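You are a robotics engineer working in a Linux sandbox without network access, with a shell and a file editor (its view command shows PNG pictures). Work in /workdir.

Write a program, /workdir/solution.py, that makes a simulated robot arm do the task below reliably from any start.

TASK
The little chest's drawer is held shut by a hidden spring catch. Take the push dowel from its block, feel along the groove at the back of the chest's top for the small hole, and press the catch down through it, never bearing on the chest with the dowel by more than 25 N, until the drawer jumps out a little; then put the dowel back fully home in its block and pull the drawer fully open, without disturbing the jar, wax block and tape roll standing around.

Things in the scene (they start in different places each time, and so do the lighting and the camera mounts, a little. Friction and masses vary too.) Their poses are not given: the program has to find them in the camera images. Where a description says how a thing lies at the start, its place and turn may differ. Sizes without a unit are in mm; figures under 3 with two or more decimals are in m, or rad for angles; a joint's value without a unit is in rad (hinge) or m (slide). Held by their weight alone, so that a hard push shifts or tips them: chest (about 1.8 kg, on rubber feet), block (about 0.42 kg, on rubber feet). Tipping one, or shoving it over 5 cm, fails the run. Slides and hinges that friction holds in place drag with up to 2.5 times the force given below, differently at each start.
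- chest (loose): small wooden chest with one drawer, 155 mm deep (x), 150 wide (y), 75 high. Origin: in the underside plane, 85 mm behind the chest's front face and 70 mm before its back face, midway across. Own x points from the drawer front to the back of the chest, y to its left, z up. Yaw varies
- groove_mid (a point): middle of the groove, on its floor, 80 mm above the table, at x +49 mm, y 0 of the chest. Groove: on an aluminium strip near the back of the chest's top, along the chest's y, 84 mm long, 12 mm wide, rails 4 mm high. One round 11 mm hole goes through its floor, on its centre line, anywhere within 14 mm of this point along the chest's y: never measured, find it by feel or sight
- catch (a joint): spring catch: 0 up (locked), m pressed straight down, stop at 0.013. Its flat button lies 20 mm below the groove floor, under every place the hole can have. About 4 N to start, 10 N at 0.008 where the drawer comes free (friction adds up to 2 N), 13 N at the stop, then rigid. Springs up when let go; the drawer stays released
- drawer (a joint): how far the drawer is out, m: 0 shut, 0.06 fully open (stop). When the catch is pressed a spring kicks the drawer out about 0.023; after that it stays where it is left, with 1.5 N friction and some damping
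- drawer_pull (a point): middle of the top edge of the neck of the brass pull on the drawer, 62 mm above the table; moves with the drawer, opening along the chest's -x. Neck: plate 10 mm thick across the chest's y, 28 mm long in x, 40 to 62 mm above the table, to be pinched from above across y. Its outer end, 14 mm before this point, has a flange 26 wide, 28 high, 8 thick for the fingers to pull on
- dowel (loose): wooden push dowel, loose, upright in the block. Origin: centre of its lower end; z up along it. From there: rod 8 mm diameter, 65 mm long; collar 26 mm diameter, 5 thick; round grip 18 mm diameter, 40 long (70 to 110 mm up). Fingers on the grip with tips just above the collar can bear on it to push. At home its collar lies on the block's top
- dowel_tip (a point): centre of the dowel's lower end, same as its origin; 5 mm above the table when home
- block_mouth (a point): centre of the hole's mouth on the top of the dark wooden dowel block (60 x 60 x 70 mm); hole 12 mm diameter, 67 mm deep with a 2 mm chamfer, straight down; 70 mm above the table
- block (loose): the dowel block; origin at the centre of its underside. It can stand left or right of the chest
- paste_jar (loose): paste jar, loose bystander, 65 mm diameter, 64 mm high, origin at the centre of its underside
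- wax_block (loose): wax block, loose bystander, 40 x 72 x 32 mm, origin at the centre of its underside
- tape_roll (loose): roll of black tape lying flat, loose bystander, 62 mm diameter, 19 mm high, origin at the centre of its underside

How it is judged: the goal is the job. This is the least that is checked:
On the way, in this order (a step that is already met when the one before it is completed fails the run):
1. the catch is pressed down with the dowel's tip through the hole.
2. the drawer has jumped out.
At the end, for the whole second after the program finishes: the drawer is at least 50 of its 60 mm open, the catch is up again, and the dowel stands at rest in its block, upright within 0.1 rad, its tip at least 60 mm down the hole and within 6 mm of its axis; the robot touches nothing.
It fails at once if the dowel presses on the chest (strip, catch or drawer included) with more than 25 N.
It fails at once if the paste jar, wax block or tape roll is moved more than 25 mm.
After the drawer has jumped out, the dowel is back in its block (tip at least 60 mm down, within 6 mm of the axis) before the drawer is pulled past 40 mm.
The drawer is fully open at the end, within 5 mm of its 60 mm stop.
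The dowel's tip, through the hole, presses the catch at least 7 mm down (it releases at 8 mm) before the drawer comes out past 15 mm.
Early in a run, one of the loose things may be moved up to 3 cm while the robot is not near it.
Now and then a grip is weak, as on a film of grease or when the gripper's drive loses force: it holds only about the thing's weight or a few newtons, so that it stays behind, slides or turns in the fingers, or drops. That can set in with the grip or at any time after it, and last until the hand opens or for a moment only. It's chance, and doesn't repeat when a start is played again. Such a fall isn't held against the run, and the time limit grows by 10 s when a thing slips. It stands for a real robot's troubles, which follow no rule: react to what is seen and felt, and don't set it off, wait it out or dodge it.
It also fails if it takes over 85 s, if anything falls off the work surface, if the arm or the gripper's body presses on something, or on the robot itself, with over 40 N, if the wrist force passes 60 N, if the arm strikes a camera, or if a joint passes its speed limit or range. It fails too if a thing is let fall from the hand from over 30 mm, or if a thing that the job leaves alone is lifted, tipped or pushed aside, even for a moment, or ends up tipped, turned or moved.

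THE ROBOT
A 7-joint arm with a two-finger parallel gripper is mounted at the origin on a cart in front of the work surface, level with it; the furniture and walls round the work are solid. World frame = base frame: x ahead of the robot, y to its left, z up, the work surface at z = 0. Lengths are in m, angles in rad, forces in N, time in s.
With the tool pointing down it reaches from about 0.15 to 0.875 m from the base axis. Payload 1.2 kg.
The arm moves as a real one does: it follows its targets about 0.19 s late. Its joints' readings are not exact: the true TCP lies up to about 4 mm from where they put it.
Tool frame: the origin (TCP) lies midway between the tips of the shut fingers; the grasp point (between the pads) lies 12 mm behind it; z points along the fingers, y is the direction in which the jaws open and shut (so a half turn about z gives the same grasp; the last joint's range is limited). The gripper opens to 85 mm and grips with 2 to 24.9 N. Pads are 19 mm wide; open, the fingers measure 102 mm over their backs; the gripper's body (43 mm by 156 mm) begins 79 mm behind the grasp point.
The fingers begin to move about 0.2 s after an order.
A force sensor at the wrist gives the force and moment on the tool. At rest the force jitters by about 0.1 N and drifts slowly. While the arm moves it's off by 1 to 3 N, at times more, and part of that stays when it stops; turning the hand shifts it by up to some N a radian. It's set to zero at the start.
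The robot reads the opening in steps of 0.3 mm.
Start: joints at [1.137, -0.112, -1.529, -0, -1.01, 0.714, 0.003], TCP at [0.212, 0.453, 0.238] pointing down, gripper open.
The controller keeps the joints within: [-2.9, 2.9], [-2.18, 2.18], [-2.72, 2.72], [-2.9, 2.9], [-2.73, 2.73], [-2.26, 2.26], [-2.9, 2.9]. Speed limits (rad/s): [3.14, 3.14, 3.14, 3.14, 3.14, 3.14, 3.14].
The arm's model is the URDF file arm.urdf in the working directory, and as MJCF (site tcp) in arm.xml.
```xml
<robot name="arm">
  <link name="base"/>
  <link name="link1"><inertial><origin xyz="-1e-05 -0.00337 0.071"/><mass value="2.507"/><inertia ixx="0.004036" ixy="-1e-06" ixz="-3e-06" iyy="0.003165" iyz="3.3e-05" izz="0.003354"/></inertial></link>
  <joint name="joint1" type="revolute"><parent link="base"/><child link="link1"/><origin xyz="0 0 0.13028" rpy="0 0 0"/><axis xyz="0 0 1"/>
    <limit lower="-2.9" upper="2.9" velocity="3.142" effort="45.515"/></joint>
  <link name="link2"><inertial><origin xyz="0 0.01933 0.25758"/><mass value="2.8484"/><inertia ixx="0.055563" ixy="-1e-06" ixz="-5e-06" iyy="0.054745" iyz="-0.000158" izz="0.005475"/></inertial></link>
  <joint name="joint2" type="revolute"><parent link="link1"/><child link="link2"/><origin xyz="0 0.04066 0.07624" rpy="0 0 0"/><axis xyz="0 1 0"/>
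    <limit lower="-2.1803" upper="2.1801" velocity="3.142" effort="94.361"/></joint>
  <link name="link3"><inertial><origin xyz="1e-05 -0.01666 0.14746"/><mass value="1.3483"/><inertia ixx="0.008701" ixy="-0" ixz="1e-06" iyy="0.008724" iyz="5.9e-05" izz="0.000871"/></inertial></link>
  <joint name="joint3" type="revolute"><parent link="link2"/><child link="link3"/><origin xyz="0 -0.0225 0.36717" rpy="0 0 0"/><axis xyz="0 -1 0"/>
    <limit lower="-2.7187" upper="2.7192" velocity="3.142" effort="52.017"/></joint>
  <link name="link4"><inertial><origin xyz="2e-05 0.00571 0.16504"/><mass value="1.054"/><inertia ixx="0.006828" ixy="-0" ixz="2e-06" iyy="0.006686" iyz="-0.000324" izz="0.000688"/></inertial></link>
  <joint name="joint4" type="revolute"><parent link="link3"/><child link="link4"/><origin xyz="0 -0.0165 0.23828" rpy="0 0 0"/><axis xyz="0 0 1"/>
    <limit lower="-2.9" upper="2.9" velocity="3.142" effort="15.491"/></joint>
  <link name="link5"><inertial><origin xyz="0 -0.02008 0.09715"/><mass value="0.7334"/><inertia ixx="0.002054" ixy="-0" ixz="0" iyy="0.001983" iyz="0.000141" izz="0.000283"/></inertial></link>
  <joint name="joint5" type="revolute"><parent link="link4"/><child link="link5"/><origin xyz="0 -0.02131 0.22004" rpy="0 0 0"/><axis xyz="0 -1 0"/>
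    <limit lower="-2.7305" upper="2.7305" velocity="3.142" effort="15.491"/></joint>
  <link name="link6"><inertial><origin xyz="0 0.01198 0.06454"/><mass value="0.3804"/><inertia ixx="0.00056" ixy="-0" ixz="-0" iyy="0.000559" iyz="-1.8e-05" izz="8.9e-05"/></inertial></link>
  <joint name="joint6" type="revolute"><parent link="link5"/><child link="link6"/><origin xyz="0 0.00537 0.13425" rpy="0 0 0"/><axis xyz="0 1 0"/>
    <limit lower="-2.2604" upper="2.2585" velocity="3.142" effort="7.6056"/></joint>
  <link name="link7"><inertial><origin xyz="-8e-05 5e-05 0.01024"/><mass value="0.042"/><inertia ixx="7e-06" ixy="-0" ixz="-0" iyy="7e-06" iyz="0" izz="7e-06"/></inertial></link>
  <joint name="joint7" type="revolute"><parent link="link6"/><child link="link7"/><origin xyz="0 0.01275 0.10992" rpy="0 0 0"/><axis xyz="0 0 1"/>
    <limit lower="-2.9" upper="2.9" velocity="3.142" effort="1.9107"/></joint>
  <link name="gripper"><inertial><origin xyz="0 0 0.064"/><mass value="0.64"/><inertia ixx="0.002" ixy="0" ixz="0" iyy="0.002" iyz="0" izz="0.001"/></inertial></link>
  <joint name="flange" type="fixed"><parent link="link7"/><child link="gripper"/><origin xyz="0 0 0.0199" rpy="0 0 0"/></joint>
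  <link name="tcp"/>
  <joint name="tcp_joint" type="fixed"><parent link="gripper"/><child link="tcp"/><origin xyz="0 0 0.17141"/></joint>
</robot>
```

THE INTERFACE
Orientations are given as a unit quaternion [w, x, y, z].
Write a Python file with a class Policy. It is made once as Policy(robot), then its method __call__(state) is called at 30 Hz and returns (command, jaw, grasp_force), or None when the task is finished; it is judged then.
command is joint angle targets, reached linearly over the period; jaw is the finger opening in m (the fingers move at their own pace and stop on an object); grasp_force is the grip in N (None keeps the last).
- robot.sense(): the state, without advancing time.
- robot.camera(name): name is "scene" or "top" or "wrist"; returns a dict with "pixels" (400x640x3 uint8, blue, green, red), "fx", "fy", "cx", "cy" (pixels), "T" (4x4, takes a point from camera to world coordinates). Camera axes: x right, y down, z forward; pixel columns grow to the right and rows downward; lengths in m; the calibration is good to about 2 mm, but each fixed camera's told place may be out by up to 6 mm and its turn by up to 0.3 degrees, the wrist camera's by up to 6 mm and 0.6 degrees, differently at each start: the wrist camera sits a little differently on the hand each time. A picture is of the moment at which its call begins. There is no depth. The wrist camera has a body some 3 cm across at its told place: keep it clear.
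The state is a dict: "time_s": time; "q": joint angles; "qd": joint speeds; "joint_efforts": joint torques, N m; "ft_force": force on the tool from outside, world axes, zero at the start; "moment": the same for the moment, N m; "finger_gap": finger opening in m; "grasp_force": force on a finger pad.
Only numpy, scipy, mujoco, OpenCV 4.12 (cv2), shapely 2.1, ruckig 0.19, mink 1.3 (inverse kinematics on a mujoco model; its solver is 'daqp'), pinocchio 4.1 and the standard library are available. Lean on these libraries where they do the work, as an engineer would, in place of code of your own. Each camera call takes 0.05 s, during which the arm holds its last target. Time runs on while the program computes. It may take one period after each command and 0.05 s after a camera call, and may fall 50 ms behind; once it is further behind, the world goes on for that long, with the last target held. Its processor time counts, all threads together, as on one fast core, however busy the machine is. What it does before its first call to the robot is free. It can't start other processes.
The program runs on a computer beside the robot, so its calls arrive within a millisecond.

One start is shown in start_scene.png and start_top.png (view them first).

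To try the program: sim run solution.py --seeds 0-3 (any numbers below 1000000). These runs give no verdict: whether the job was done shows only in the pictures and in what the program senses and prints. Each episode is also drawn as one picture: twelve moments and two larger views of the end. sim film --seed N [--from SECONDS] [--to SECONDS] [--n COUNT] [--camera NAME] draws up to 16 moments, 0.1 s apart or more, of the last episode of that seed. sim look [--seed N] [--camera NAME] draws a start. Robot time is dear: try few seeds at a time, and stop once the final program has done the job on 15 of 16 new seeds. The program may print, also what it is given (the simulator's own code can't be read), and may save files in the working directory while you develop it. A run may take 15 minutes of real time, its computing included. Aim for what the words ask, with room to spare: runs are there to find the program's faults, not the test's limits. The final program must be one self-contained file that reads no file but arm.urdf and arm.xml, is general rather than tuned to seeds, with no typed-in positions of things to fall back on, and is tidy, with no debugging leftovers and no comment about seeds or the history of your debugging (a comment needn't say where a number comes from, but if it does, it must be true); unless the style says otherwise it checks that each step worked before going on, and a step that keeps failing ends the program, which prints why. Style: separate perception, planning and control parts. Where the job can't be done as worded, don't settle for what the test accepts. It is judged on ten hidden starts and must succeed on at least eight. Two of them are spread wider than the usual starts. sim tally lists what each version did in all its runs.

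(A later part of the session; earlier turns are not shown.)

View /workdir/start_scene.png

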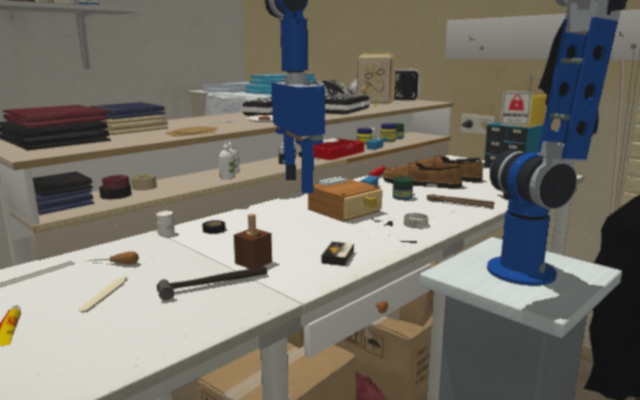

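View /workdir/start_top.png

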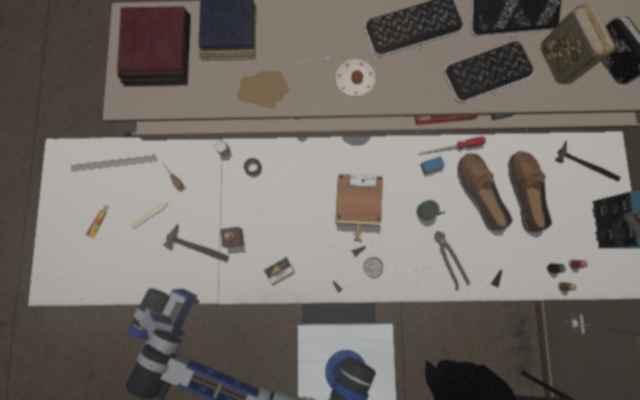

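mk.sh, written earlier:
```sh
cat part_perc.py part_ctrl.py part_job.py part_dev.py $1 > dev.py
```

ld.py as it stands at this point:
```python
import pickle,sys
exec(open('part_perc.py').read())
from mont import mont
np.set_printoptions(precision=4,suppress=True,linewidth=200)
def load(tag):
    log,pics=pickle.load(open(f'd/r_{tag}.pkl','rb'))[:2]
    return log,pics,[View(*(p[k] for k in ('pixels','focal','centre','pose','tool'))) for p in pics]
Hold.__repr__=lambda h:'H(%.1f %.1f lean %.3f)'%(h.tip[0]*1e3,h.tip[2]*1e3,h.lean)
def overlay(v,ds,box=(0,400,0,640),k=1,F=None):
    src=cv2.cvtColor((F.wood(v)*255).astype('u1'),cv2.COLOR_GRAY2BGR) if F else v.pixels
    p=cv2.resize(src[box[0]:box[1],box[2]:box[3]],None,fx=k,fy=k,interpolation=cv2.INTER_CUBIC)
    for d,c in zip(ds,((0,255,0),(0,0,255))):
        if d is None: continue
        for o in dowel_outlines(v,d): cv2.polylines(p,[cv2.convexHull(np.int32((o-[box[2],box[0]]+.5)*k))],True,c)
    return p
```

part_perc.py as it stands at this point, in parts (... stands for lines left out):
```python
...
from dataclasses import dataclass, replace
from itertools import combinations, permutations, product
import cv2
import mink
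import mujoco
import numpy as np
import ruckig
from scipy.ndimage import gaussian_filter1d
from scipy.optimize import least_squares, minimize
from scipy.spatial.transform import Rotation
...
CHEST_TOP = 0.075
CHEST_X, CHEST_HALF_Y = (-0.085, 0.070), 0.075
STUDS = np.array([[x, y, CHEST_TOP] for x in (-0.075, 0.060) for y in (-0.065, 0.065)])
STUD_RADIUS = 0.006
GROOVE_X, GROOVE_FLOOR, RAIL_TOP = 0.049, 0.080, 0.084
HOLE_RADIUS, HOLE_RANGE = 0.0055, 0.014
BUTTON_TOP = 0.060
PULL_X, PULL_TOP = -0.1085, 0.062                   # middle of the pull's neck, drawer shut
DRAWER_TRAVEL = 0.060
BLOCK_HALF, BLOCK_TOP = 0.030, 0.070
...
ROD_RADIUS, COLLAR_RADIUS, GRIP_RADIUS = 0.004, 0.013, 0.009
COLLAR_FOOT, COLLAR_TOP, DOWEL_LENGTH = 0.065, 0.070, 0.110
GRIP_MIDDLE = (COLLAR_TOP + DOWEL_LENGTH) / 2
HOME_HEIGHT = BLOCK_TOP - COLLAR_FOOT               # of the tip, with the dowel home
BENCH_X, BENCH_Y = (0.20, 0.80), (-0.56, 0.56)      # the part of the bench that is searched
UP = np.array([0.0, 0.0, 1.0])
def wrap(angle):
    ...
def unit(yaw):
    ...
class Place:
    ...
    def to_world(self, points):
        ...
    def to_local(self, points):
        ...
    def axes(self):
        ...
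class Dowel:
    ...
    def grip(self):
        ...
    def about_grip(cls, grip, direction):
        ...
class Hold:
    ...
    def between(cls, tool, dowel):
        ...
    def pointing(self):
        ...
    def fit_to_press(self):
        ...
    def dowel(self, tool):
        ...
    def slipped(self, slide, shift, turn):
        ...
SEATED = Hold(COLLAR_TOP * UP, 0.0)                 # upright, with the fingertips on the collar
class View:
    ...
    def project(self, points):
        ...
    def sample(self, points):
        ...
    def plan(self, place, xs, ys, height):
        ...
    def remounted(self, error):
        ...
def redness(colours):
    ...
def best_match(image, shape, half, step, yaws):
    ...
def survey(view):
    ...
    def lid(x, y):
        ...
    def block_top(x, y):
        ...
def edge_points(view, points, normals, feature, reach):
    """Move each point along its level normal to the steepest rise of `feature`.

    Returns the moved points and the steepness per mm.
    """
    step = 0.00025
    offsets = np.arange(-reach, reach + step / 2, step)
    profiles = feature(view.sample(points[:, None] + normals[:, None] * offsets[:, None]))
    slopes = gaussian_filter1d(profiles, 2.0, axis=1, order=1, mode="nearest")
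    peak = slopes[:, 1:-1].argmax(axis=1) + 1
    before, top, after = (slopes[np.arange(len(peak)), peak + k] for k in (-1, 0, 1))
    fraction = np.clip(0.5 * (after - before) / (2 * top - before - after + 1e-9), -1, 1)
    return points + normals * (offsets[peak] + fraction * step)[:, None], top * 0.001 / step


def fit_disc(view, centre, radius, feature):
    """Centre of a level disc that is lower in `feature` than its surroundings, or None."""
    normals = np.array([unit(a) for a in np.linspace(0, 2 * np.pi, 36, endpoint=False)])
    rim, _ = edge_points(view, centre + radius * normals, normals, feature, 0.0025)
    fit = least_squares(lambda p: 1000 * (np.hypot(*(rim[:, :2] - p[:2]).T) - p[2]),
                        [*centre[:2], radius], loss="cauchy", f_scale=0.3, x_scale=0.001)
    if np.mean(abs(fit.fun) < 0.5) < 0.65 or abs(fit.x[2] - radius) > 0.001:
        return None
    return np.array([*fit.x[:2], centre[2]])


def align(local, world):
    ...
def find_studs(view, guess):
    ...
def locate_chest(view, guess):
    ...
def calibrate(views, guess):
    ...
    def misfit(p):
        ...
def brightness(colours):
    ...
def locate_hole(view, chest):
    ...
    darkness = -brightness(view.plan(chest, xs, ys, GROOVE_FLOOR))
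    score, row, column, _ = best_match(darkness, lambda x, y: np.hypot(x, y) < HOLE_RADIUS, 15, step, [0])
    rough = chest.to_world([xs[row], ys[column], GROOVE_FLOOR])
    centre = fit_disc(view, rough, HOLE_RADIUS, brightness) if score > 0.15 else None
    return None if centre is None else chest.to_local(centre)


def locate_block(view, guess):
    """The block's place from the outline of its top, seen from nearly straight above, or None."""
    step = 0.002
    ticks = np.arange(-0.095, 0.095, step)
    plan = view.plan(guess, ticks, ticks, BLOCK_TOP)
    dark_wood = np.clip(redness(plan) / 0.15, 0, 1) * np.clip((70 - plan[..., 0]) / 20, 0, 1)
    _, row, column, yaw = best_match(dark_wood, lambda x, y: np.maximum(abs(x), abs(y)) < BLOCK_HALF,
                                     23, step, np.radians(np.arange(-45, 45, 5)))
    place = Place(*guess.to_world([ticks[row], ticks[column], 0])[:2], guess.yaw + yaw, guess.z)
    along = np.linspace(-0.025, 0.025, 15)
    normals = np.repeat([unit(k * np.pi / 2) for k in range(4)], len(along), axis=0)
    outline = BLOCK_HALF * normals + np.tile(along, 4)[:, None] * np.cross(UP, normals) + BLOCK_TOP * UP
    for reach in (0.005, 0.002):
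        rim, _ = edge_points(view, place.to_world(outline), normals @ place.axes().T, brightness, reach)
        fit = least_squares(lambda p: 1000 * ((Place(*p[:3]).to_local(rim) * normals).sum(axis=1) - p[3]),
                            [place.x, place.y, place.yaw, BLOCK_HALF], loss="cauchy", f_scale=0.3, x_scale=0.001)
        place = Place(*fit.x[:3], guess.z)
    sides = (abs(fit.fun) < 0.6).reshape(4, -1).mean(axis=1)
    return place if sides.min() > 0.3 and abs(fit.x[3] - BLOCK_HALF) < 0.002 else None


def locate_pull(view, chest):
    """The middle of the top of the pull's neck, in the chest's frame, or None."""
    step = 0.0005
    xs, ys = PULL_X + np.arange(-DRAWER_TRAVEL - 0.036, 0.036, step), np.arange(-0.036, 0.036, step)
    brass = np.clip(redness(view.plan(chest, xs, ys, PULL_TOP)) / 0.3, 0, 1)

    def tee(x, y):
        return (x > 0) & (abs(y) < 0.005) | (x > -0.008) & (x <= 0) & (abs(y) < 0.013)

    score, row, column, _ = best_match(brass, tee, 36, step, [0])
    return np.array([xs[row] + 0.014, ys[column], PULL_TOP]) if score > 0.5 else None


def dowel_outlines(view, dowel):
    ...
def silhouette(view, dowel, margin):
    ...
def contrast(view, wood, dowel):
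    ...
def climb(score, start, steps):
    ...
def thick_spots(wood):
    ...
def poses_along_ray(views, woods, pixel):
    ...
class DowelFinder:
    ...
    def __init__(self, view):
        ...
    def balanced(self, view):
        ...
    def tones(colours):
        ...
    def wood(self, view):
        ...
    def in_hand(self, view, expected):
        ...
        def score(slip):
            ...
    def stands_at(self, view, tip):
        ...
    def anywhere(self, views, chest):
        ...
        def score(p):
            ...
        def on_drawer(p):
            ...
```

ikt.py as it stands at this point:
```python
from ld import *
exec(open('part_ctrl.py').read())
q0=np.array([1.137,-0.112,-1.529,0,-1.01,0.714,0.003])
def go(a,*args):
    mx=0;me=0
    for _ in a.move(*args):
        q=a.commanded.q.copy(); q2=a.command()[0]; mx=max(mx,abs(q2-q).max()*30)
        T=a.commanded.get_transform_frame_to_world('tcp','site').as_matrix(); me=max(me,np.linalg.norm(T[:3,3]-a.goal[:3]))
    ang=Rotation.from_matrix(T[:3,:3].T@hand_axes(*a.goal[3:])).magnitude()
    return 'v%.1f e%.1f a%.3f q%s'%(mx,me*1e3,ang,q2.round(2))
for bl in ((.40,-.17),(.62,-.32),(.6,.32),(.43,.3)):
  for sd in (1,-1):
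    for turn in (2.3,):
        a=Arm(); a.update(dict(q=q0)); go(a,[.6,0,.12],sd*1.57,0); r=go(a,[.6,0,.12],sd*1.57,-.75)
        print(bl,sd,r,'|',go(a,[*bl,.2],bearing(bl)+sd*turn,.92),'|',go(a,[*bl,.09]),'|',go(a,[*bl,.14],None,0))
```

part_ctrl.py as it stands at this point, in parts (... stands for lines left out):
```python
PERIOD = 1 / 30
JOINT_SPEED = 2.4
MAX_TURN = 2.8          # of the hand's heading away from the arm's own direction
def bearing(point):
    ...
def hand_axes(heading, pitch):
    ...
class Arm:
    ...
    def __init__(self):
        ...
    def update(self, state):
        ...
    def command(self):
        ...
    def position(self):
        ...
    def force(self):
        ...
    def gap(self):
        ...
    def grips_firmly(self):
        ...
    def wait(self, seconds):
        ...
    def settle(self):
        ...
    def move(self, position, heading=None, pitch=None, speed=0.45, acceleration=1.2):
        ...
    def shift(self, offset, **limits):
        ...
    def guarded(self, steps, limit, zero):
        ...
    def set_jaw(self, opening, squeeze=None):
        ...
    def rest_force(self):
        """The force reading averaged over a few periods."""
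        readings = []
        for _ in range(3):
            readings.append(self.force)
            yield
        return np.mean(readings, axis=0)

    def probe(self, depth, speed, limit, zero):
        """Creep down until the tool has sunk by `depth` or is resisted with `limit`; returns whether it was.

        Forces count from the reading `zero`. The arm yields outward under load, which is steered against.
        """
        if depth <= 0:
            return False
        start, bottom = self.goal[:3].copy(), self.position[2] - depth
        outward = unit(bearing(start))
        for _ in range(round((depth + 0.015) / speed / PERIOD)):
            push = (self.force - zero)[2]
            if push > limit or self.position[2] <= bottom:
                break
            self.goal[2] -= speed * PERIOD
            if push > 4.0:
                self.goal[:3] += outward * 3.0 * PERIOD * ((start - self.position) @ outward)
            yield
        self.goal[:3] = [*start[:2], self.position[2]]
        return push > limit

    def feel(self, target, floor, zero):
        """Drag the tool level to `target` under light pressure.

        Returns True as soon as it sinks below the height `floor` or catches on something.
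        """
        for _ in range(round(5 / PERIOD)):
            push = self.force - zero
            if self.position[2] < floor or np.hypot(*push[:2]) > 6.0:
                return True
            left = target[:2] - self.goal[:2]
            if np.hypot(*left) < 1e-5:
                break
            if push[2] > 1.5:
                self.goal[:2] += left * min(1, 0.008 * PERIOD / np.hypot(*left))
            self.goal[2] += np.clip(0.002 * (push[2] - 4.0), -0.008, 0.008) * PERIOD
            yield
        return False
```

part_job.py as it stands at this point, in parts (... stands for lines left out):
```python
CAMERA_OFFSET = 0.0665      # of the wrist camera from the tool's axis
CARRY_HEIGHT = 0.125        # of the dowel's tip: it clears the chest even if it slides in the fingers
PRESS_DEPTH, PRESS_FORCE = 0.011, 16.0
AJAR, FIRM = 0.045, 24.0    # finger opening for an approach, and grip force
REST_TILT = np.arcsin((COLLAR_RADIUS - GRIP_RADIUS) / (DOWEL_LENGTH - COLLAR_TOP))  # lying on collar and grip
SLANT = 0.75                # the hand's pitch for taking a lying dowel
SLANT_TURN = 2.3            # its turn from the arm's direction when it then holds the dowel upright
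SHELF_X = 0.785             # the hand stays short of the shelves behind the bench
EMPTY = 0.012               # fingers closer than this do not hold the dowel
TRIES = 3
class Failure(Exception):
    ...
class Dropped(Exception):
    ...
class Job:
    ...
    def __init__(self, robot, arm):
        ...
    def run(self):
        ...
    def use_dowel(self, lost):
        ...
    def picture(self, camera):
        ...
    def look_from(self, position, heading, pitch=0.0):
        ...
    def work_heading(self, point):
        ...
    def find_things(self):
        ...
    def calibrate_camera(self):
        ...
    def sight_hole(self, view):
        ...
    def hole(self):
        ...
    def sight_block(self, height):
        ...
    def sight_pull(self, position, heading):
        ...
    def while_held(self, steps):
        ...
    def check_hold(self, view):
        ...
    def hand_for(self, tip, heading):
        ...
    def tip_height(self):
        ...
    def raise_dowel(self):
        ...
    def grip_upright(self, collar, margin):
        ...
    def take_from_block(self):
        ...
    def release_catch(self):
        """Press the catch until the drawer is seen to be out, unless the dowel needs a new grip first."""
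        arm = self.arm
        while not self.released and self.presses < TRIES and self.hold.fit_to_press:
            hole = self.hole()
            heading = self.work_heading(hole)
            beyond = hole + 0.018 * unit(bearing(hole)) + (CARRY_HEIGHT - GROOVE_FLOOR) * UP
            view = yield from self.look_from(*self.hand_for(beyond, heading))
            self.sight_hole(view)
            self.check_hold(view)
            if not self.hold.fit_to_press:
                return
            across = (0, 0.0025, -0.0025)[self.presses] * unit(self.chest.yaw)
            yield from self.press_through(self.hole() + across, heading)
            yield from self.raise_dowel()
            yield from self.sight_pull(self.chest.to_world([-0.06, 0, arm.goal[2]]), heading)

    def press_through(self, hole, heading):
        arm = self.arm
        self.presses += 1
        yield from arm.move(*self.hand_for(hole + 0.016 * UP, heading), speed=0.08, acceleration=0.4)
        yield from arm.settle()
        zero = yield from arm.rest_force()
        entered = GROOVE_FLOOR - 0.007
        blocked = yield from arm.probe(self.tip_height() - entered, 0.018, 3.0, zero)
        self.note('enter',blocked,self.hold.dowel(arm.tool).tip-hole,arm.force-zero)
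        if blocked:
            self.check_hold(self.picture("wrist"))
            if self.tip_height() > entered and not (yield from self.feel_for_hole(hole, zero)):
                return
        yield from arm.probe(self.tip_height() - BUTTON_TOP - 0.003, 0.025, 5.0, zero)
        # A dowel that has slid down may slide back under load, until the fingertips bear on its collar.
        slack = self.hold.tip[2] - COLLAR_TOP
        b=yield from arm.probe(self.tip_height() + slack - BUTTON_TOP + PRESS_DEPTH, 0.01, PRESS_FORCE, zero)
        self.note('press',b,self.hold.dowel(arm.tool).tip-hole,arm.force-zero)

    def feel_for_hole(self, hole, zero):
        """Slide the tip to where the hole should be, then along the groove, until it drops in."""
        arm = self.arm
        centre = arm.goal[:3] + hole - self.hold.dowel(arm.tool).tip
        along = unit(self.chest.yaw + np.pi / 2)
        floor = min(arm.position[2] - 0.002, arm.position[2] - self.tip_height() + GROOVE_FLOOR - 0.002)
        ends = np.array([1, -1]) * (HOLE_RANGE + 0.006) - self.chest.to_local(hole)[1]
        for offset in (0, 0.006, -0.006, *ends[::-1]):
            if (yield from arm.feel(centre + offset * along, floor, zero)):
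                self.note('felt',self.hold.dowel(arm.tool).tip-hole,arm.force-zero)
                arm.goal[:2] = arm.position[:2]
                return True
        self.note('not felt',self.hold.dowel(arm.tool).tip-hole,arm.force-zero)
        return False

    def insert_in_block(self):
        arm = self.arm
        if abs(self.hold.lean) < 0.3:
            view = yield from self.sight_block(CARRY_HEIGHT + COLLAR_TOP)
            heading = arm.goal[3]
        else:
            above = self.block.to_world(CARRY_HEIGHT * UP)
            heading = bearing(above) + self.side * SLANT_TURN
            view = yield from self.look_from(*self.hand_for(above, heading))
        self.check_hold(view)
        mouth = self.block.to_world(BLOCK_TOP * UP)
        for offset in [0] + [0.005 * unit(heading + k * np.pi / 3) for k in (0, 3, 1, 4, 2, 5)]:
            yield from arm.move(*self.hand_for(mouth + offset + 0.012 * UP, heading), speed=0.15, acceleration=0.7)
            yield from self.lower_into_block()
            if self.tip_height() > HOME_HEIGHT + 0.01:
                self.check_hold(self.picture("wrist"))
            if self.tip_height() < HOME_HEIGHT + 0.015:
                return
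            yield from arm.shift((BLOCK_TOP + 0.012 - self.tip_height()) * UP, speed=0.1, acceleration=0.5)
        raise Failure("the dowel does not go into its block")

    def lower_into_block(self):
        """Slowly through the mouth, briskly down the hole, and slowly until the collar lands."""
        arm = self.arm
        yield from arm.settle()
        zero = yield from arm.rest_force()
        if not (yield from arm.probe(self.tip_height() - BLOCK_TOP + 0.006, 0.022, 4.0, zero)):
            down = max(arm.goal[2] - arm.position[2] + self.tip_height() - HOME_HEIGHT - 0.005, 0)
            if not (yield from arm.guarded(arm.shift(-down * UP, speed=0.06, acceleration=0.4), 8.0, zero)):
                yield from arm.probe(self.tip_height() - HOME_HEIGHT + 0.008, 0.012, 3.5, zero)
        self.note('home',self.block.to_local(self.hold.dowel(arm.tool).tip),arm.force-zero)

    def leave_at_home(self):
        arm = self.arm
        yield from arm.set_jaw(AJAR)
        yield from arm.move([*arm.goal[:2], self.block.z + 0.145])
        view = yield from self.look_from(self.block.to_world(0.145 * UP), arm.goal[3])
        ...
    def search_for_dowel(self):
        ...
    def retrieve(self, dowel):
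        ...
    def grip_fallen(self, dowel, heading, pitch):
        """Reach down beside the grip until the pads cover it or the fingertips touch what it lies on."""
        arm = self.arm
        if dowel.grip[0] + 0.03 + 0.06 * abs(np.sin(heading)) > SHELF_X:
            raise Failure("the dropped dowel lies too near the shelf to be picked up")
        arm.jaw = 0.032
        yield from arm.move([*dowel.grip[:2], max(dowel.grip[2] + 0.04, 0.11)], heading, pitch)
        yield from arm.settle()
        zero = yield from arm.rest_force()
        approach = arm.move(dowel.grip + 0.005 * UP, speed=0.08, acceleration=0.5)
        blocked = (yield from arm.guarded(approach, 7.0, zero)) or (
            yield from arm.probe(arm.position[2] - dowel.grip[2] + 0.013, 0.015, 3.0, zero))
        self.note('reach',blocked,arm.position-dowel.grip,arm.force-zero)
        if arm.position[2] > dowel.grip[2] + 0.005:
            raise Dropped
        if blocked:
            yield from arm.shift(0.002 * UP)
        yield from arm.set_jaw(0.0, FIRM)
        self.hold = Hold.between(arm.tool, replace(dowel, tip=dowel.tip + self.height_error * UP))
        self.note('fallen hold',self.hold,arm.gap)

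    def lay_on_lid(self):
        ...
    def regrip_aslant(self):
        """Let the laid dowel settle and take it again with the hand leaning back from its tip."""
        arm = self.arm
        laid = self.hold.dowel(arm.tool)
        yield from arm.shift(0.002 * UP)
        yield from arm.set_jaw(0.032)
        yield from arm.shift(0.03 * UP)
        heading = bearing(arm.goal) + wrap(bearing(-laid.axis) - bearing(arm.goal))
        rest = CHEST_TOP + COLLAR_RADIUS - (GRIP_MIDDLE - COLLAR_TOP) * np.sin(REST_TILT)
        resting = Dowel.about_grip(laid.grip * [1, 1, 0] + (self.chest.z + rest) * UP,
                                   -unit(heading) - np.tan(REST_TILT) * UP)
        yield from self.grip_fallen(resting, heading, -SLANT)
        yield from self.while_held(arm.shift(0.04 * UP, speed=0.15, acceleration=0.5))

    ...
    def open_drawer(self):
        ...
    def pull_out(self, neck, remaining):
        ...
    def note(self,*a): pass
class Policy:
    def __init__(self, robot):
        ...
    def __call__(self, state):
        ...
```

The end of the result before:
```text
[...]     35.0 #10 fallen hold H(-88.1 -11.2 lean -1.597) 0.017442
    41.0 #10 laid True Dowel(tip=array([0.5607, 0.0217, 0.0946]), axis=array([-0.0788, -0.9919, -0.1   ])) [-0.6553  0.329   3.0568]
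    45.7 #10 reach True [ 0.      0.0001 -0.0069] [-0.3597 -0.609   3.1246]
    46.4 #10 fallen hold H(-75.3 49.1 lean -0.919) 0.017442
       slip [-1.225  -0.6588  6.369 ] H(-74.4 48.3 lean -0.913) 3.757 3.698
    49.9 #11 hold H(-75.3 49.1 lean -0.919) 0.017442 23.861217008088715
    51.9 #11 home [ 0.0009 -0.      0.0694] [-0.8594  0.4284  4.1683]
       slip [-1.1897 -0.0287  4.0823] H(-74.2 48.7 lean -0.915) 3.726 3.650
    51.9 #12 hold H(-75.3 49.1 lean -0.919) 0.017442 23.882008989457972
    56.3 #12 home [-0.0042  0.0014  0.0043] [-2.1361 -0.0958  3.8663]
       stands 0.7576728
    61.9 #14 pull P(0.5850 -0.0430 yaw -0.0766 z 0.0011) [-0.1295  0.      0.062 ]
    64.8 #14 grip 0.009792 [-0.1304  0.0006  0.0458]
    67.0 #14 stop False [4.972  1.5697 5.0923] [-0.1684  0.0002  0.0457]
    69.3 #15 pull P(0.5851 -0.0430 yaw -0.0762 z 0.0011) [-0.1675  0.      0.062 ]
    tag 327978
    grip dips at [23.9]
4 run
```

```bash
cd /workdir; cat > v2.py <<'E'
from ld import *
out=[]
for tag,idx,bl in ((304764,(7,8,9,10,11,13),Place(.3842,-.2213,.276,.0009)),(327978,(9,10,11,12,13),Place(.46,.4071,.0793,.0011))):
    log,pics,V=load(tag)
    for i in idx:
        v=V[i]; im=cv2.convertScaleAbs(v.pixels,alpha=1.3)
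        pts=v.project(bl.to_world([[.03,.03,.07],[.03,-.03,.07],[-.03,-.03,.07],[-.03,.03,.07]]))
        cv2.polylines(im,[np.int32(pts)],True,(0,255,0)); cv2.circle(im,np.int32(v.project(bl.to_world([0,0,.07]))),2,(0,0,255),-1)
        out.append(im)
mont(out,3)
E
python3 v2.py
```

View /workdir/m.png

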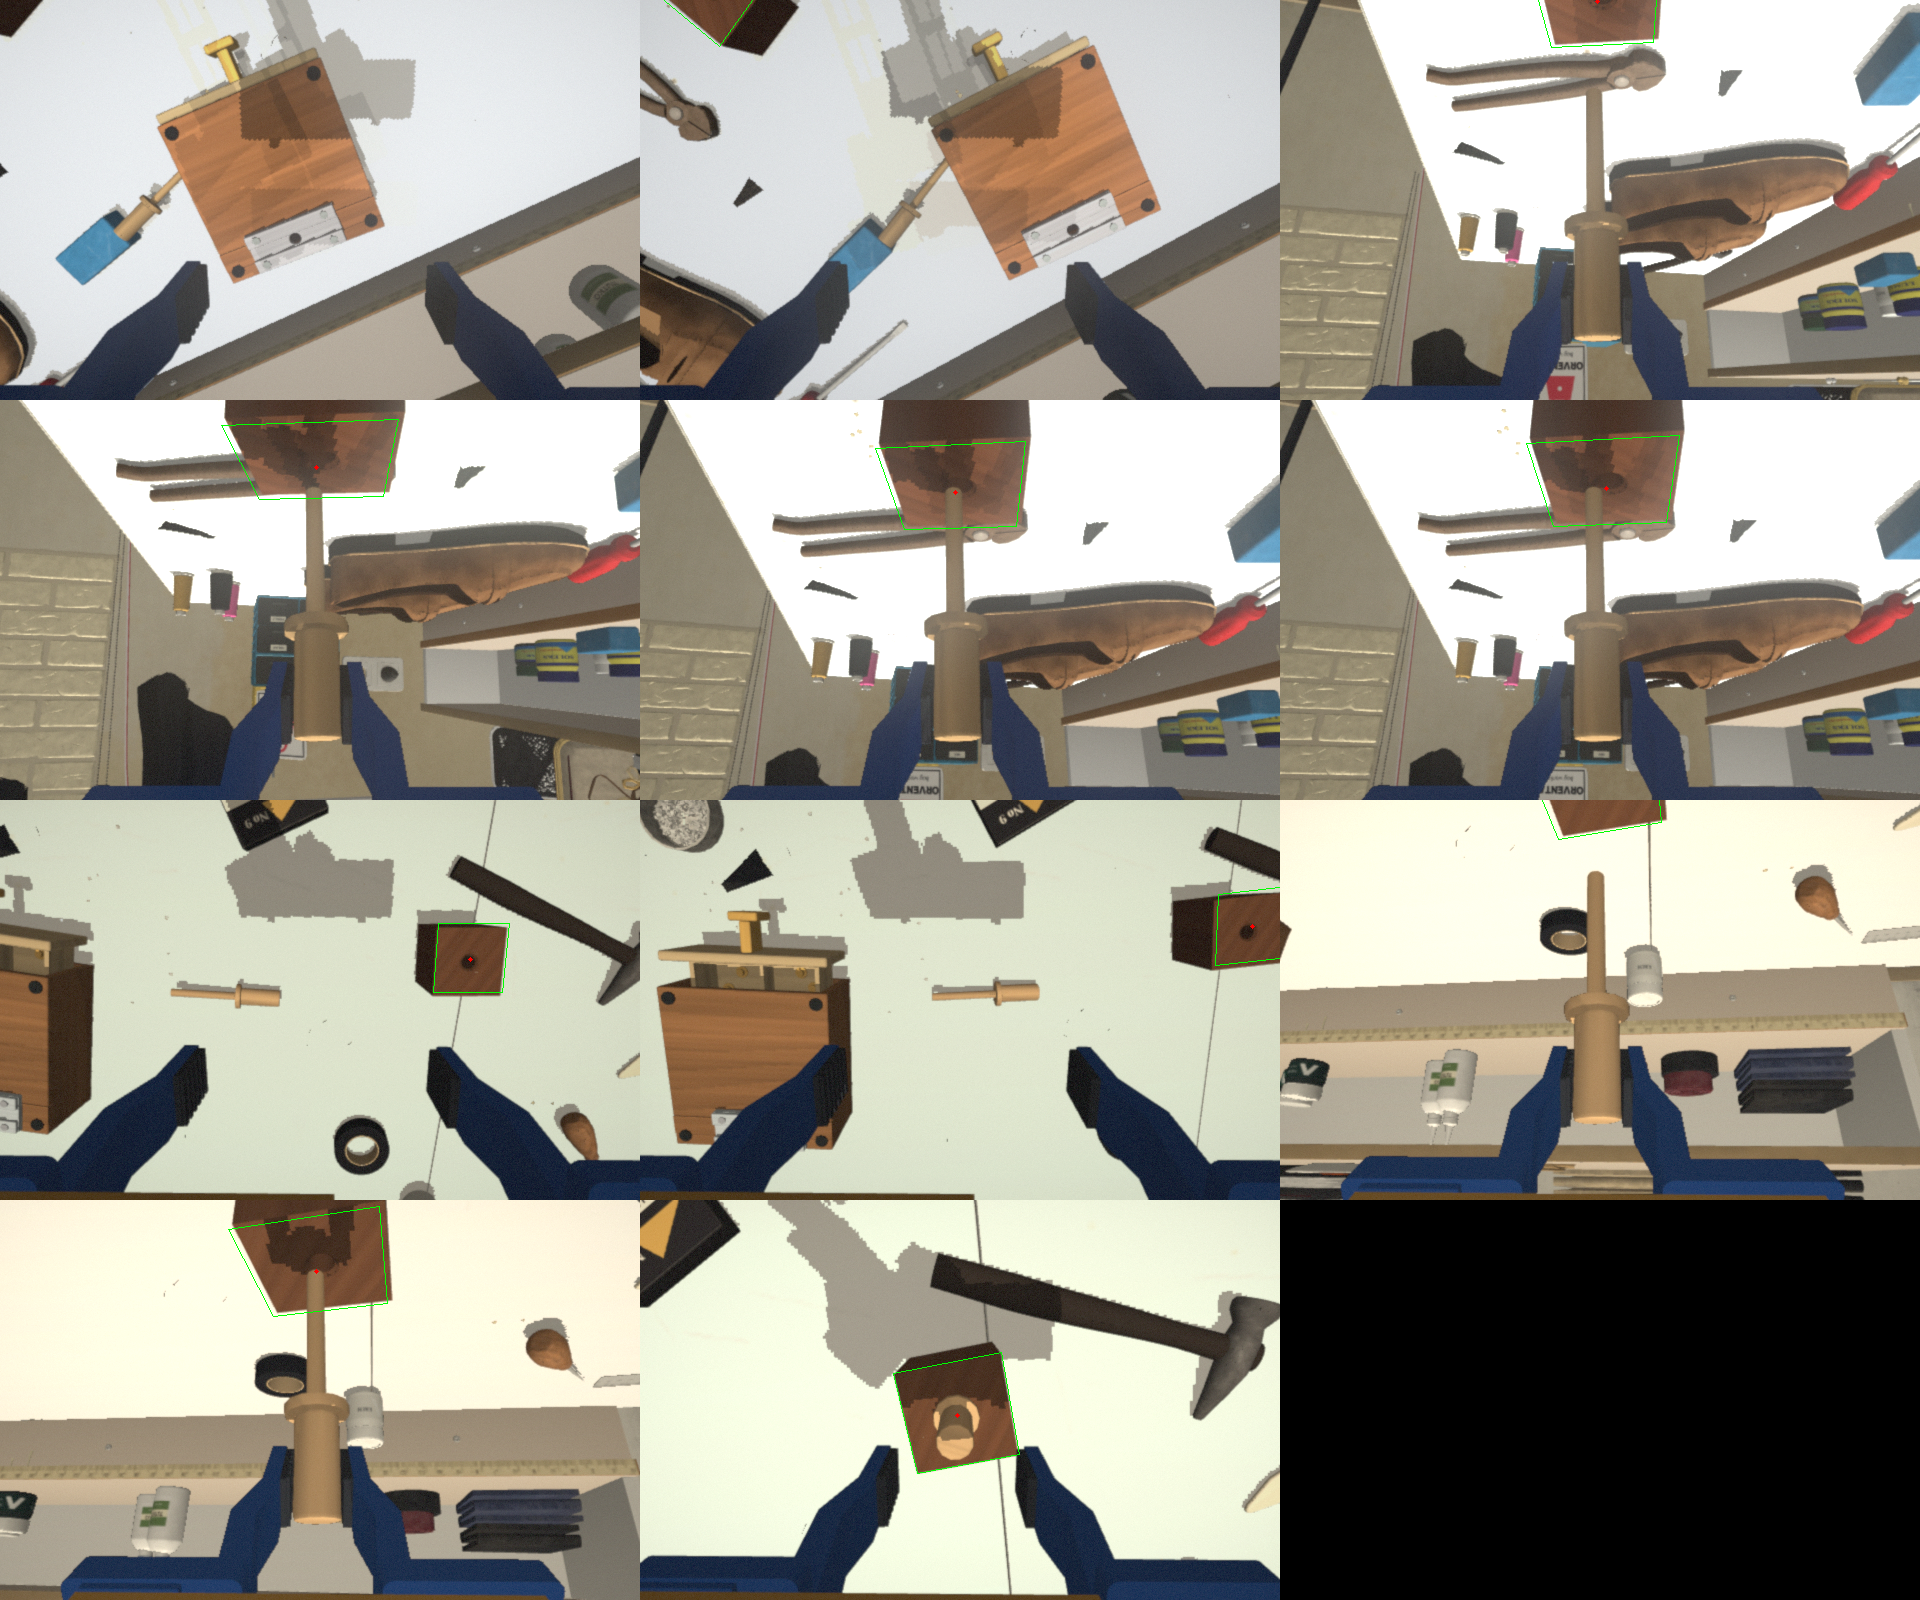

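```bash
cd /workdir; cat > ed.py <<'E'
def rep(s,a,b):
    assert s.count(a)==1,(s.count(a),a); return s.replace(a,b)
def cut(s,a,b,new):
    i=s.index(a); j=s.index(b,i) if b else len(s); return s[:i]+new+s[j:]
E
python3 - <<'E'
from ed import *
s=open('part_perc.py').read()
s=rep(s,"along its level normal","along its normal")
s=cut(s,"def locate_block(","def locate_pull(",'''def block_outline(view, place):
    """Points along the block's silhouette in `view`, and the way out of it at each, in the block's frame."""
    middle, half = BLOCK_TOP / 2 * UP, np.array([BLOCK_HALF, BLOCK_HALF, BLOCK_TOP / 2])
    camera = place.to_local(view.pose[:3, 3])
    points, normals = [], []
    for one, other in combinations(np.vstack([np.eye(3), -np.eye(3)]), 2):
        edge, corner = np.cross(one, other), middle + (one + other) * half
        if edge.any() and (one @ (camera - corner) > 0) != (other @ (camera - corner) > 0):
            normal = np.cross(edge, camera - corner)
            points.append(corner + np.linspace(-0.85, 0.85, 15)[:, None] * edge * half)
            normals.append(np.tile(normal * np.sign(normal @ (one + other)) / np.linalg.norm(normal), (15, 1)))
    points, normals = np.vstack(points), np.vstack(normals)
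    pixels = view.project(place.to_world(points))
    shown = ((pixels > 12) & (pixels < np.array(view.pixels.shape[1::-1]) - 12)).all(axis=1)
    return points[shown], normals[shown]


def fit_block(view, place):
    """The block's place from its dark silhouette, starting a few mm off; None if that does not fit."""
    for reach in (0.007, 0.002):
        points, normals = block_outline(view, place)
        if len(points) < 30:
            return None
        rim, _ = edge_points(view, place.to_world(points), normals @ place.axes().T, brightness, reach)

        def misfit(p):
            return 1000 * (((Place(*p[:3], place.z).to_local(rim) - points) * normals).sum(axis=1) - p[3])

        fit = least_squares(misfit, [place.x, place.y, place.yaw, 0], loss="cauchy", f_scale=0.4, x_scale=0.001)
        place = Place(*fit.x[:3], place.z)
    return place if np.mean(abs(fit.fun) < 0.6) > 0.65 and abs(fit.x[3]) < 0.002 else None


def locate_block(view, guess):
    """The block's place from a view from above, some cm round `guess`; None if it is not there."""
    step = 0.002
    ticks = np.arange(-0.095, 0.095, step)
    plan = view.plan(guess, ticks, ticks, BLOCK_TOP)
    dark = np.clip((0.5 - plan[..., 0] / np.percentile(plan[..., 0], 90)) / 0.15, 0, 1)
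    _, row, column, yaw = best_match(dark * np.clip(redness(plan) / 0.12, 0, 1),
                                     lambda x, y: np.maximum(abs(x), abs(y)) < BLOCK_HALF,
                                     23, step, np.radians(np.arange(-45, 45, 5)))
    return fit_block(view, Place(*guess.to_world([ticks[row], ticks[column], 0])[:2], guess.yaw + yaw, guess.z))


''')
s=s.replace("rim, _ = edge_points","rim = edge_points")
s=cut(s,'    """Move each point along its normal',"    step = 0.00025",'    """Move each point along its normal to the steepest rise of `feature` within `reach`."""\n')
s=rep(s,"[:, None], top * 0.001 / step","[:, None]")
open('part_perc.py','w').write(s)

s=open('part_ctrl.py').read()
s=cut(s,"    def probe(",None,'''    def probe(self, depth, speed, limit, zero):
        """Creep down until the tool has sunk by `depth` or is resisted with `limit`; returns whether it was.

        Forces count from the reading `zero`. The tool gives way to side loads, so that nothing jams.
        """
        if depth <= 0:
            return False
        bottom = self.position[2] - depth
        for _ in range(round((depth + 0.015) / speed / PERIOD)):
            push = self.force - zero
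            if push[2] > limit or self.position[2] <= bottom:
                break
            side_load = np.hypot(*push[:2])
            if side_load > 1.2:
                self.goal[:2] += push[:2] / side_load * min(0.002 * (side_load - 1.2), 0.006) * PERIOD
            self.goal[2] -= speed * PERIOD
            yield
        self.goal[2] = self.position[2]
        return push[2] > limit

    def drag(self, target, floor, zero):
        """Slide the tool toward `target` under light pressure, until it is there or meets a wall.

        Returns True as soon as it sinks below the height `floor`.
        """
        way = target[:2] - self.position[:2]
        length = np.hypot(*way)
        direction = way / max(length, 1e-6)
        for _ in range(round((length / 0.007 + 1.5) / PERIOD)):
            push = self.force - zero
            arrived = (target[:2] - self.position[:2]) @ direction < 0.0005
            if self.position[2] < floor or arrived or -push[:2] @ direction > 3.0 + 0.3 * push[2]:
                break
            if push[2] > 1.5:
                self.goal[:2] += direction * 0.007 * PERIOD
            self.goal[2] += np.clip(0.003 * (push[2] - 3.5), -0.01, 0.01) * PERIOD
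            yield
        self.goal[:2] = self.position[:2]
        return self.position[2] < floor
''')
open('part_ctrl.py','w').write(s)

s=open('part_job.py').read()
s=rep(s,"""            across = (0, 0.0025, -0.0025)[self.presses] * unit(self.chest.yaw)
            yield from self.press_through(self.hole() + across, heading)""","""            yield from self.press_through(self.hole(), heading)""")
s=rep(s,"""            self.check_hold(self.picture("wrist"))
            if self.tip_height() > entered and""","""            if self.tip_height() > RAIL_TOP + 0.003:
                self.check_hold(self.picture("wrist"))
            if self.tip_height() > entered + 0.003 and""")
s=cut(s,"    def feel_for_hole(","    def lower_into_block(",'''    def feel_for_hole(self, hole, zero):
        """Slide the tip across the groove and then along it, until it drops into the hole."""
        arm = self.arm
        centre = arm.position + hole - self.hold.dowel(arm.tool).tip
        across, along = self.chest.axes().T[:2]
        landing = arm.position[2]
        floor = landing - max(self.tip_height() - GROOVE_FLOOR, 0) - 0.0025
        for offset in (0, 0.004, -0.004):
            if (yield from arm.drag(centre + offset * across, floor, zero)):
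                return True
            self.note('across',offset,self.chest.to_local(self.hold.dowel(arm.tool).tip),arm.force-zero)
            if arm.position[2] < landing - 0.0015:          # it has come off a rail, into the groove
                centre = centre + offset * across
                break
        ends = np.array([-1, 1]) * (HOLE_RANGE + 0.003) - self.chest.to_local(hole)[1]
        for offset in (0, *sorted(ends, key=abs)):
            if (yield from arm.drag(centre + offset * along, floor, zero)):
                return True
            self.note('along',offset,self.chest.to_local(self.hold.dowel(arm.tool).tip),arm.force-zero)
        return False

    def insert_in_block(self):
        """Put the tip into the block's hole, trying round it if it misses, and lower the dowel home."""
        arm = self.arm
        if abs(self.hold.lean) < 0.3:
            view = yield from self.sight_block(CARRY_HEIGHT + COLLAR_TOP)
            block = self.block
        else:
            # The arm's readings err differently with the hand aslant, so the block is measured in that pose.
            heading = bearing([self.block.x, self.block.y]) + self.side * SLANT_TURN
            yield from arm.move(*self.hand_for(self.block.to_world(CARRY_HEIGHT * UP), heading))
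            view = yield from self.look_from(*self.hand_for(self.block.to_world((BLOCK_TOP + 0.02) * UP), heading))
            block = fit_block(view, self.block) or self.block
            self.note('slant block',block,self.block)
        self.check_hold(view)
        heading, above = arm.goal[3], block.to_world((BLOCK_TOP + 0.012) * UP)
        for offset in [0] + [0.005 * unit(heading + k * np.pi / 3) for k in (0, 3, 1, 4, 2, 5)]:
            yield from arm.move(*self.hand_for(above + offset, heading), speed=0.15, acceleration=0.7)
            yield from self.lower_into_block()
            if self.tip_height() > HOME_HEIGHT + 0.015 and abs(self.tip_height() - BLOCK_TOP) > 0.005:
                self.check_hold(self.picture("wrist"))
            if self.tip_height() < HOME_HEIGHT + 0.015:
                return
            yield from arm.shift((BLOCK_TOP + 0.012 - self.tip_height()) * UP, speed=0.1, acceleration=0.5)
        raise Failure("the dowel does not go into its block")

''')
s=rep(s,"""        yield from arm.shift(0.002 * UP)
        yield from arm.set_jaw(0.032)
        yield from arm.shift(0.03 * UP)
""","""        yield from arm.set_jaw(0.032)
        yield from arm.shift(0.025 * UP)
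""")
s=rep(s,"max(dowel.grip[2] + 0.04, 0.11)","max(dowel.grip[2] + 0.025, 0.11)")
s=rep(s,"""            if self.tip_height() > entered + 0.003 and not (yield from self.feel_for_hole(hole, zero)):
                return
""","""            if self.tip_height() > entered + 0.003 and not (yield from self.feel_for_hole(hole, zero)):
                return
            self.note('felt',self.chest.to_local(self.hold.dowel(arm.tool).tip),arm.force-zero)
""")
open('part_job.py','w').write(s)
E
python3 - <<'E'
from ld import *
import glob
for tag,idx,bl in ((304764,(9,10,11,12,13,14),Place(.3842,-.2213,.276,.0009)),(327978,(11,12,13),Place(.46,.4071,.0793,.0011))):
    log,pics,V=load(tag)
    for i in idx:
        b=fit_block(V[i],bl); print(i,b and np.array([b.x-bl.x,b.y-bl.y,b.yaw-bl.yaw]))
for f in glob.glob('d/r_*.pkl'):
    log,pics,V=load(f[4:-4]); bl=survey(V[0])[1]; i=6 if '307310' in f else 5
    r=[locate_block(V[i],replace(bl,x=bl.x+dx,y=bl.y+dy)) for dx,dy in ((0,0),(.025,0),(0,-.025))]
    print(f,[b and np.array([b.x,b.y,b.yaw]) for b in r])
E
sed "s/SCEN/{307055:dict(hole=[0,.009,0],block=[.004,.004]),310818:dict(hole=[.003,-.004,0]),304764:dict(drop=13.6),327978:dict(hole=[-.0018,0,0],drop=25.6)}/" hooks.py > h.py; sh mk.sh h.py;  sim run dev.py --seeds 14-17 | grep -v -e drawn -e printed -e ' hole P' -e survey -e ' cal ' -e '  slip'
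```

```text
9 None
10 [0.0006 0.0051 0.0053]
11 [0.0011 0.0031 0.006 ]
12 [0.0012 0.0027 0.0055]
13 [0.0012 0.0029 0.006 ]
14 [0.0012 0.0029 0.0041]
11 None
12 [-0.003   0.0024  0.0011]
13 [ 0.0004 -0.0004 -0.0006]
d/r_331068.pkl [array([ 0.5503, -0.2098, -0.4047]), array([ 0.5503, -0.2098, -0.4047]), array([ 0.5503, -0.2098, -0.4047])]
d/r_319921.pkl [array([ 0.5325, -0.323 ,  0.2714]), array([ 0.5325, -0.3229,  0.2714]), array([ 0.5325, -0.3229,  0.2714])]
d/r_316972.pkl [array([ 0.4286, -0.1938, -0.3643]), array([ 0.4286, -0.1938, -0.3642]), array([ 0.4286, -0.1938, -0.3643])]
d/r_310818.pkl [array([ 0.4575,  0.2374, -0.1286]), array([ 0.4575,  0.2374, -0.1286]), array([ 0.4575,  0.2374, -0.1285])]
d/r_307055.pkl [array([0.6246, 0.36  , 0.1666]), array([0.6246, 0.36  , 0.1666]), array([0.6246, 0.36  , 0.1666])]
d/r_330924.pkl [array([ 0.5217, -0.313 ,  0.1821]), array([ 0.5217, -0.313 ,  0.1821]), array([ 0.5217, -0.313 ,  0.182 ])]
d/r_308228.pkl [array([ 0.4849,  0.2727, -0.301 ]), array([ 0.4849,  0.2727, -0.301 ]), array([ 0.4849,  0.2727, -0.3011])]
d/r_311899.pkl [array([ 0.5758, -0.2051, -0.3163]), array([ 0.5758, -0.2051, -0.3164]), array([ 0.5758, -0.2051, -0.3164])]
d/r_307310.pkl [array([ 0.5373,  0.1674, -0.3728]), array([ 0.5373,  0.1674, -0.3728]), array([ 0.5373,  0.1674, -0.3728])]
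d/r_304764.pkl [array([ 0.3842, -0.2214,  0.276 ]), array([ 0.3842, -0.2214,  0.276 ]), array([ 0.3842, -0.2214,  0.276 ])]
d/r_330700.pkl [array([ 0.5822, -0.3039, -0.0741]), array([ 0.5822, -0.3039, -0.074 ]), array([ 0.5822, -0.3039, -0.074 ])]
d/r_332223.pkl [array([ 0.4595, -0.2454, -0.2753]), array([ 0.4595, -0.2454, -0.2753]), array([ 0.4595, -0.2454, -0.2753])]
d/r_327978.pkl [array([0.46  , 0.4071, 0.0793]), array([0.46  , 0.4071, 0.0793]), array([0.46  , 0.4071, 0.0792])]
seed 14: ran (50.53 s, 0.08 s of it while the program computed)
  peaks (forces smoothed over 0.04 s; joint_speed as a share of its limit): {'wrist_N': 14.58, 'joint_speed': 0.78}
    8.4 #5 block P(0.6245 0.3600 yaw 0.1664 z 0.0005)
    11.6 #5 seated True [0.     0.0001 0.    ] [0.0151 0.2203 2.0258]
    15.1 #7 hold H(0.0 70.0 lean 0.000) 0.017442 31.69716166332364
    17.6 #7 enter True [0.     0.     0.0001] [-0.172  -0.1277  3.2827]
    17.6 #7 across 0 [ 0.0486 -0.0042  0.0801] [-0.172  -0.1277  3.2827]
    18.6 #7 across 0.004 [ 0.0518 -0.004   0.08  ] [-4.0301 -0.3345  4.3738]
    20.4 #7 across -0.004 [ 0.0454 -0.0041  0.0801] [2.5329 0.295  3.5628]
    21.7 #7 along 0 [ 0.0473 -0.0039  0.0801] [-1.6224 -0.0152  3.0637]
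    24.1 #7 felt [ 0.0488 -0.015   0.0772] [-0.2026  0.8608  0.1027]
    26.9 #7 press False [ 0.0031 -0.0101 -0.0309] [-2.0027  0.285  13.1721]
    29.1 #8 pull P(0.5893 0.0450 yaw 0.1735 z 0.0005) [-0.131  -0.0005  0.062 ]
    31.0 #9 block P(0.6246 0.3604 yaw 0.1673 z 0.0005)
    31.0 #9 hold H(0.0 70.0 lean 0.000) 0.017442 29.666616339236498
    33.2 #9 home [ 0.0003 -0.0005  0.0701] [-0.0419 -0.4846  4.5462]
    37.5 #9 home [-0.0038 -0.0032  0.0052] [-0.1579 -0.1304  4.3105]
       stands 0.6764598
    41.9 #11 pull P(0.5889 0.0444 yaw 0.1752 z 0.0005) [-0.131  0.     0.062]
    44.8 #11 grip 0.009792 [-0.1319  0.0004  0.0463]
    46.9 #11 stop False [2.2231 0.0582 5.477 ] [-0.1693  0.0002  0.0461]
    49.2 #12 pull P(0.5891 0.0443 yaw 0.1744 z 0.0005) [-0.168  0.     0.062]
    tag 307055
    grip dips at []
seed 15: ran (57.31 s, 0.09 s of it while the program computed)
  peaks (forces smoothed over 0.04 s; joint_speed as a share of its limit): {'wrist_N': 16.32, 'joint_speed': 0.57}
    8.3 #5 block P(0.4575 0.2374 yaw -0.1284 z 0.0009)
    11.6 #5 seated True [ 0.     -0.     -0.0002] [ 0.1015 -0.5346  2.6211]
    14.9 #7 hold H(0.0 70.0 lean 0.000) 0.017442 32.20694606483448
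    17.2 #7 enter True [-0.      0.0003  0.0032] [-0.1599 -0.1082  3.4528]
    17.2 #7 across 0 [0.0517 0.0042 0.0832] [-0.1599 -0.1082  3.4528]
    18.2 #7 across 0.004 [0.0551 0.0039 0.0833] [-3.2839  0.5873  5.2883]
    19.7 #7 across -0.004 [0.0491 0.0027 0.083 ] [ 3.5677 -0.5125  1.9334]
    21.3 #7 along 0 [0.0509 0.0046 0.0798] [-1.6424 -0.7163  3.106 ]
    22.4 #7 along 0.013046497678910324 [0.0521 0.0055 0.0798] [-3.2284 -3.6966  3.9687]
    25.6 #7 along -0.020953502321089678 [ 0.0528 -0.0063  0.0799] [-0.2088  4.8463  4.496 ]
    27.6 #8 pull P(0.6039 -0.0003 yaw -0.2321 z 0.0009) [-0.1085  0.      0.062 ]
    28.9 #9 hold H(0.0 70.0 lean 0.000) 0.017442 24.999261117191054
    31.3 #9 enter True [-0.      0.0001  0.0032] [-0.0629  0.3058  3.4604]
    31.3 #9 across 0 [0.0518 0.0041 0.0832] [-0.0629  0.3058  3.4604]
    33.2 #9 across 0.004 [0.0552 0.0043 0.0798] [-3.3869  0.3901  1.877 ]
    33.2 #9 along 0 [0.0552 0.0043 0.0798] [-3.3869  0.3901  1.877 ]
    34.6 #9 along 0.013002701567175567 [0.0555 0.0099 0.0781] [-3.2187 -3.3599  2.9067]
    35.2 #9 felt [0.0559 0.0093 0.0769] [-3.1883 -1.527   1.9787]
    37.9 #9 press True [ 0.0041  0.0038 -0.0254] [-2.7181 -0.9803 16.2479]
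    40.2 #10 pull P(0.6039 -0.0003 yaw -0.2323 z 0.0009) [-0.1085  0.      0.062 ]
    41.6 #11 hold H(-1.8 75.5 lean -0.034) 0.017442 24.8568657488795
    44.2 #11 enter True [ 0.0005 -0.0002 -0.0055] [-0.4447  0.0344  3.5101]
    44.2 #11 felt [0.0523 0.004  0.0745] [-0.4447  0.0344  3.5101]
    45.5 #11 press True [ 0.0027 -0.0006 -0.0062] [-3.134  -0.5292 16.2167]
    47.6 #12 pull P(0.6040 -0.0003 yaw -0.2321 z 0.0009) [-0.1085  0.      0.062 ]
    49.1 #13 block P(0.4577 0.2371 yaw -0.1289 z 0.0009)
    49.1 #13 hold H(-1.8 75.5 lean -0.034) 0.017442 25.37219816353172
    53.7 #13 home [ 0.0001  0.0001 -0.0002] [-0.3591  0.1329  3.6199]
       stands 0.89318377
    Giving up: the drawer does not jump out.
    tag 310818
    grip dips at []
seed 16: ran (82.24 s, 0.49 s of it while the program computed)
  peaks (forces smoothed over 0.04 s; joint_speed as a share of its limit): {'wrist_N': 12.16, 'joint_speed': 0.75}
    8.2 #5 block P(0.3842 -0.2213 yaw 0.2757 z 0.0009)
    11.4 #5 seated True [-0.     -0.     -0.0002] [0.4026 0.417  2.7297]
    The dowel has slipped out; looking for it.
       dowel [0.2833 0.3289 0.3151 0.3905 0.4179 0.4406 0.7737] 0.7736788988113403
    18.1 #8 found Dowel(tip=array([ 0.6   , -0.2404,  0.0099]), axis=array([ 0.9888,  0.1488, -0.0109]))
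    25.0 #8 reach True [ 0.     -0.     -0.0083] [-0.0044  0.2953  4.2621]
    25.7 #8 fallen hold H(-88.2 -8.8 lean -1.579) 0.017442
    31.9 #8 laid True Dowel(tip=array([0.6341, 0.0017, 0.0981]), axis=array([-0.0835, -0.9914, -0.101 ])) [ 0.4165 -0.0269  2.767 ]
    36.4 #8 reach True [-0.      0.     -0.0067] [ 0.2195 -0.0757  3.7749]
    37.1 #8 fallen hold H(-75.6 49.5 lean -0.919) 0.017442
    40.9 #9 slant block P(0.3853 -0.2179 yaw 0.2844 z 0.0009) P(0.3842 -0.2213 yaw 0.2757 z 0.0009)
    40.9 #9 hold H(-73.2 50.0 lean -0.905) 0.017442 23.999861776828766
    44.9 #9 home [0.0027 0.0029 0.0013] [-0.6467  1.6569  3.5414]
       stands 0.7968923
    49.2 #11 block P(0.3841 -0.2212 yaw 0.2772 z 0.0009)
    52.3 #11 seated True [-0.     -0.     -0.0001] [0.238  0.0107 2.5535]
    55.9 #13 hold H(2.3 70.5 lean 0.009) 0.017442 31.730300966883078
    58.5 #13 enter False [-0.     -0.0001 -0.0072] [ 0.0416 -0.7115  0.165 ]
    61.4 #13 press False [ 0.0014 -0.0004 -0.0318] [-1.4489  0.5204 10.9963]
    63.6 #14 pull P(0.6592 -0.0629 yaw -0.0825 z 0.0009) [-0.13    0.0005  0.062 ]
    65.2 #15 block P(0.3843 -0.2216 yaw 0.2759 z 0.0009)
    65.2 #15 hold H(2.3 70.5 lean 0.009) 0.017442 31.746499948203564
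    69.6 #15 home [-0.0001  0.0001  0.0045] [-0.2149  0.153   3.6527]
       stands 0.88744926
    73.4 #17 pull P(0.6583 -0.0635 yaw -0.0833 z 0.0009) [-0.13   0.     0.062]
    76.4 #17 grip 0.009792 [-0.1309  0.0006  0.0461]
    78.5 #17 stop False [4.3063 0.8772 4.7691] [-0.1687  0.0003  0.046 ]
    80.9 #18 pull P(0.6584 -0.0635 yaw -0.0831 z 0.0009) [-0.1675  0.      0.062 ]
    tag 304764
    grip dips at [13.8, 26.5]
seed 17: ran (62.36 s, 0.09 s of it while the program computed)
  peaks (forces smoothed over 0.04 s; joint_speed as a share of its limit): {'wrist_N': 12.37, 'joint_speed': 0.57}
    8.6 #5 block P(0.4600 0.4071 yaw 0.0789 z 0.0011)
    11.8 #5 seated True [ 0.     -0.     -0.0004] [ 0.0974 -0.1113  2.0453]
    The grip on the dowel is weak; taking a new one.
    13.5 #6 home [0.0035 0.0007 0.0046] [-0.6336 -0.4599  3.657 ]
    16.4 #6 seated True [ 0.0004 -0.0002 -0.0003] [ 0.4377 -0.119   2.4976]
    20.2 #8 hold H(0.0 70.0 lean 0.000) 0.017442 27.41863873321563
    23.1 #8 enter False [ 0.0006 -0.0002 -0.0078] [ 0.0229 -0.0136  0.5122]
    25.9 #8 press False [ 0.0035  0.0007 -0.0314] [-0.225  -0.8552 10.1395]
    28.1 #9 pull P(0.5855 -0.0421 yaw -0.0754 z 0.0011) [-0.13    0.0005  0.062 ]
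    30.2 #10 block P(0.4604 0.4071 yaw 0.0792 z 0.0011)
    30.2 #10 hold H(0.0 70.0 lean 0.000) 0.021726000000000002 26.351367022066945
    32.4 #10 home [0.0002 0.0002 0.0674] [0.3404 0.2901 4.8404]
    34.6 #10 home [-0.0046 -0.0013  0.0675] [0.2161 0.5859 4.6495]
    37.0 #10 home [0.0046 0.002  0.0678] [-0.4614 -0.036   4.3459]
    39.5 #10 home [-0.0009 -0.0047  0.0677] [ 0.474  -0.1052  5.3899]
    41.9 #10 home [0.0015 0.0045 0.0676] [-0.0507 -0.525   5.4369]
    44.3 #10 home [ 0.0038 -0.0032  0.0677] [-0.4591  0.0224  5.5482]
    48.8 #10 home [-0.0025  0.003   0.0044] [ 1.93   -2.4463  3.5867]
       stands 0.8729125
    53.6 #12 pull P(0.5851 -0.0430 yaw -0.0763 z 0.0011) [-0.1295  0.      0.062 ]
    56.5 #12 grip 0.009792 [-0.1304  0.0006  0.0459]
    58.7 #12 stop False [4.8462 0.2776 5.2252] [-0.1684  0.0002  0.0457]
    61.0 #13 pull P(0.5851 -0.0430 yaw -0.0762 z 0.0011) [-0.1675 -0.0005  0.062 ]
    tag 327978
    grip dips at [12.3, 25.8]
4 run
```

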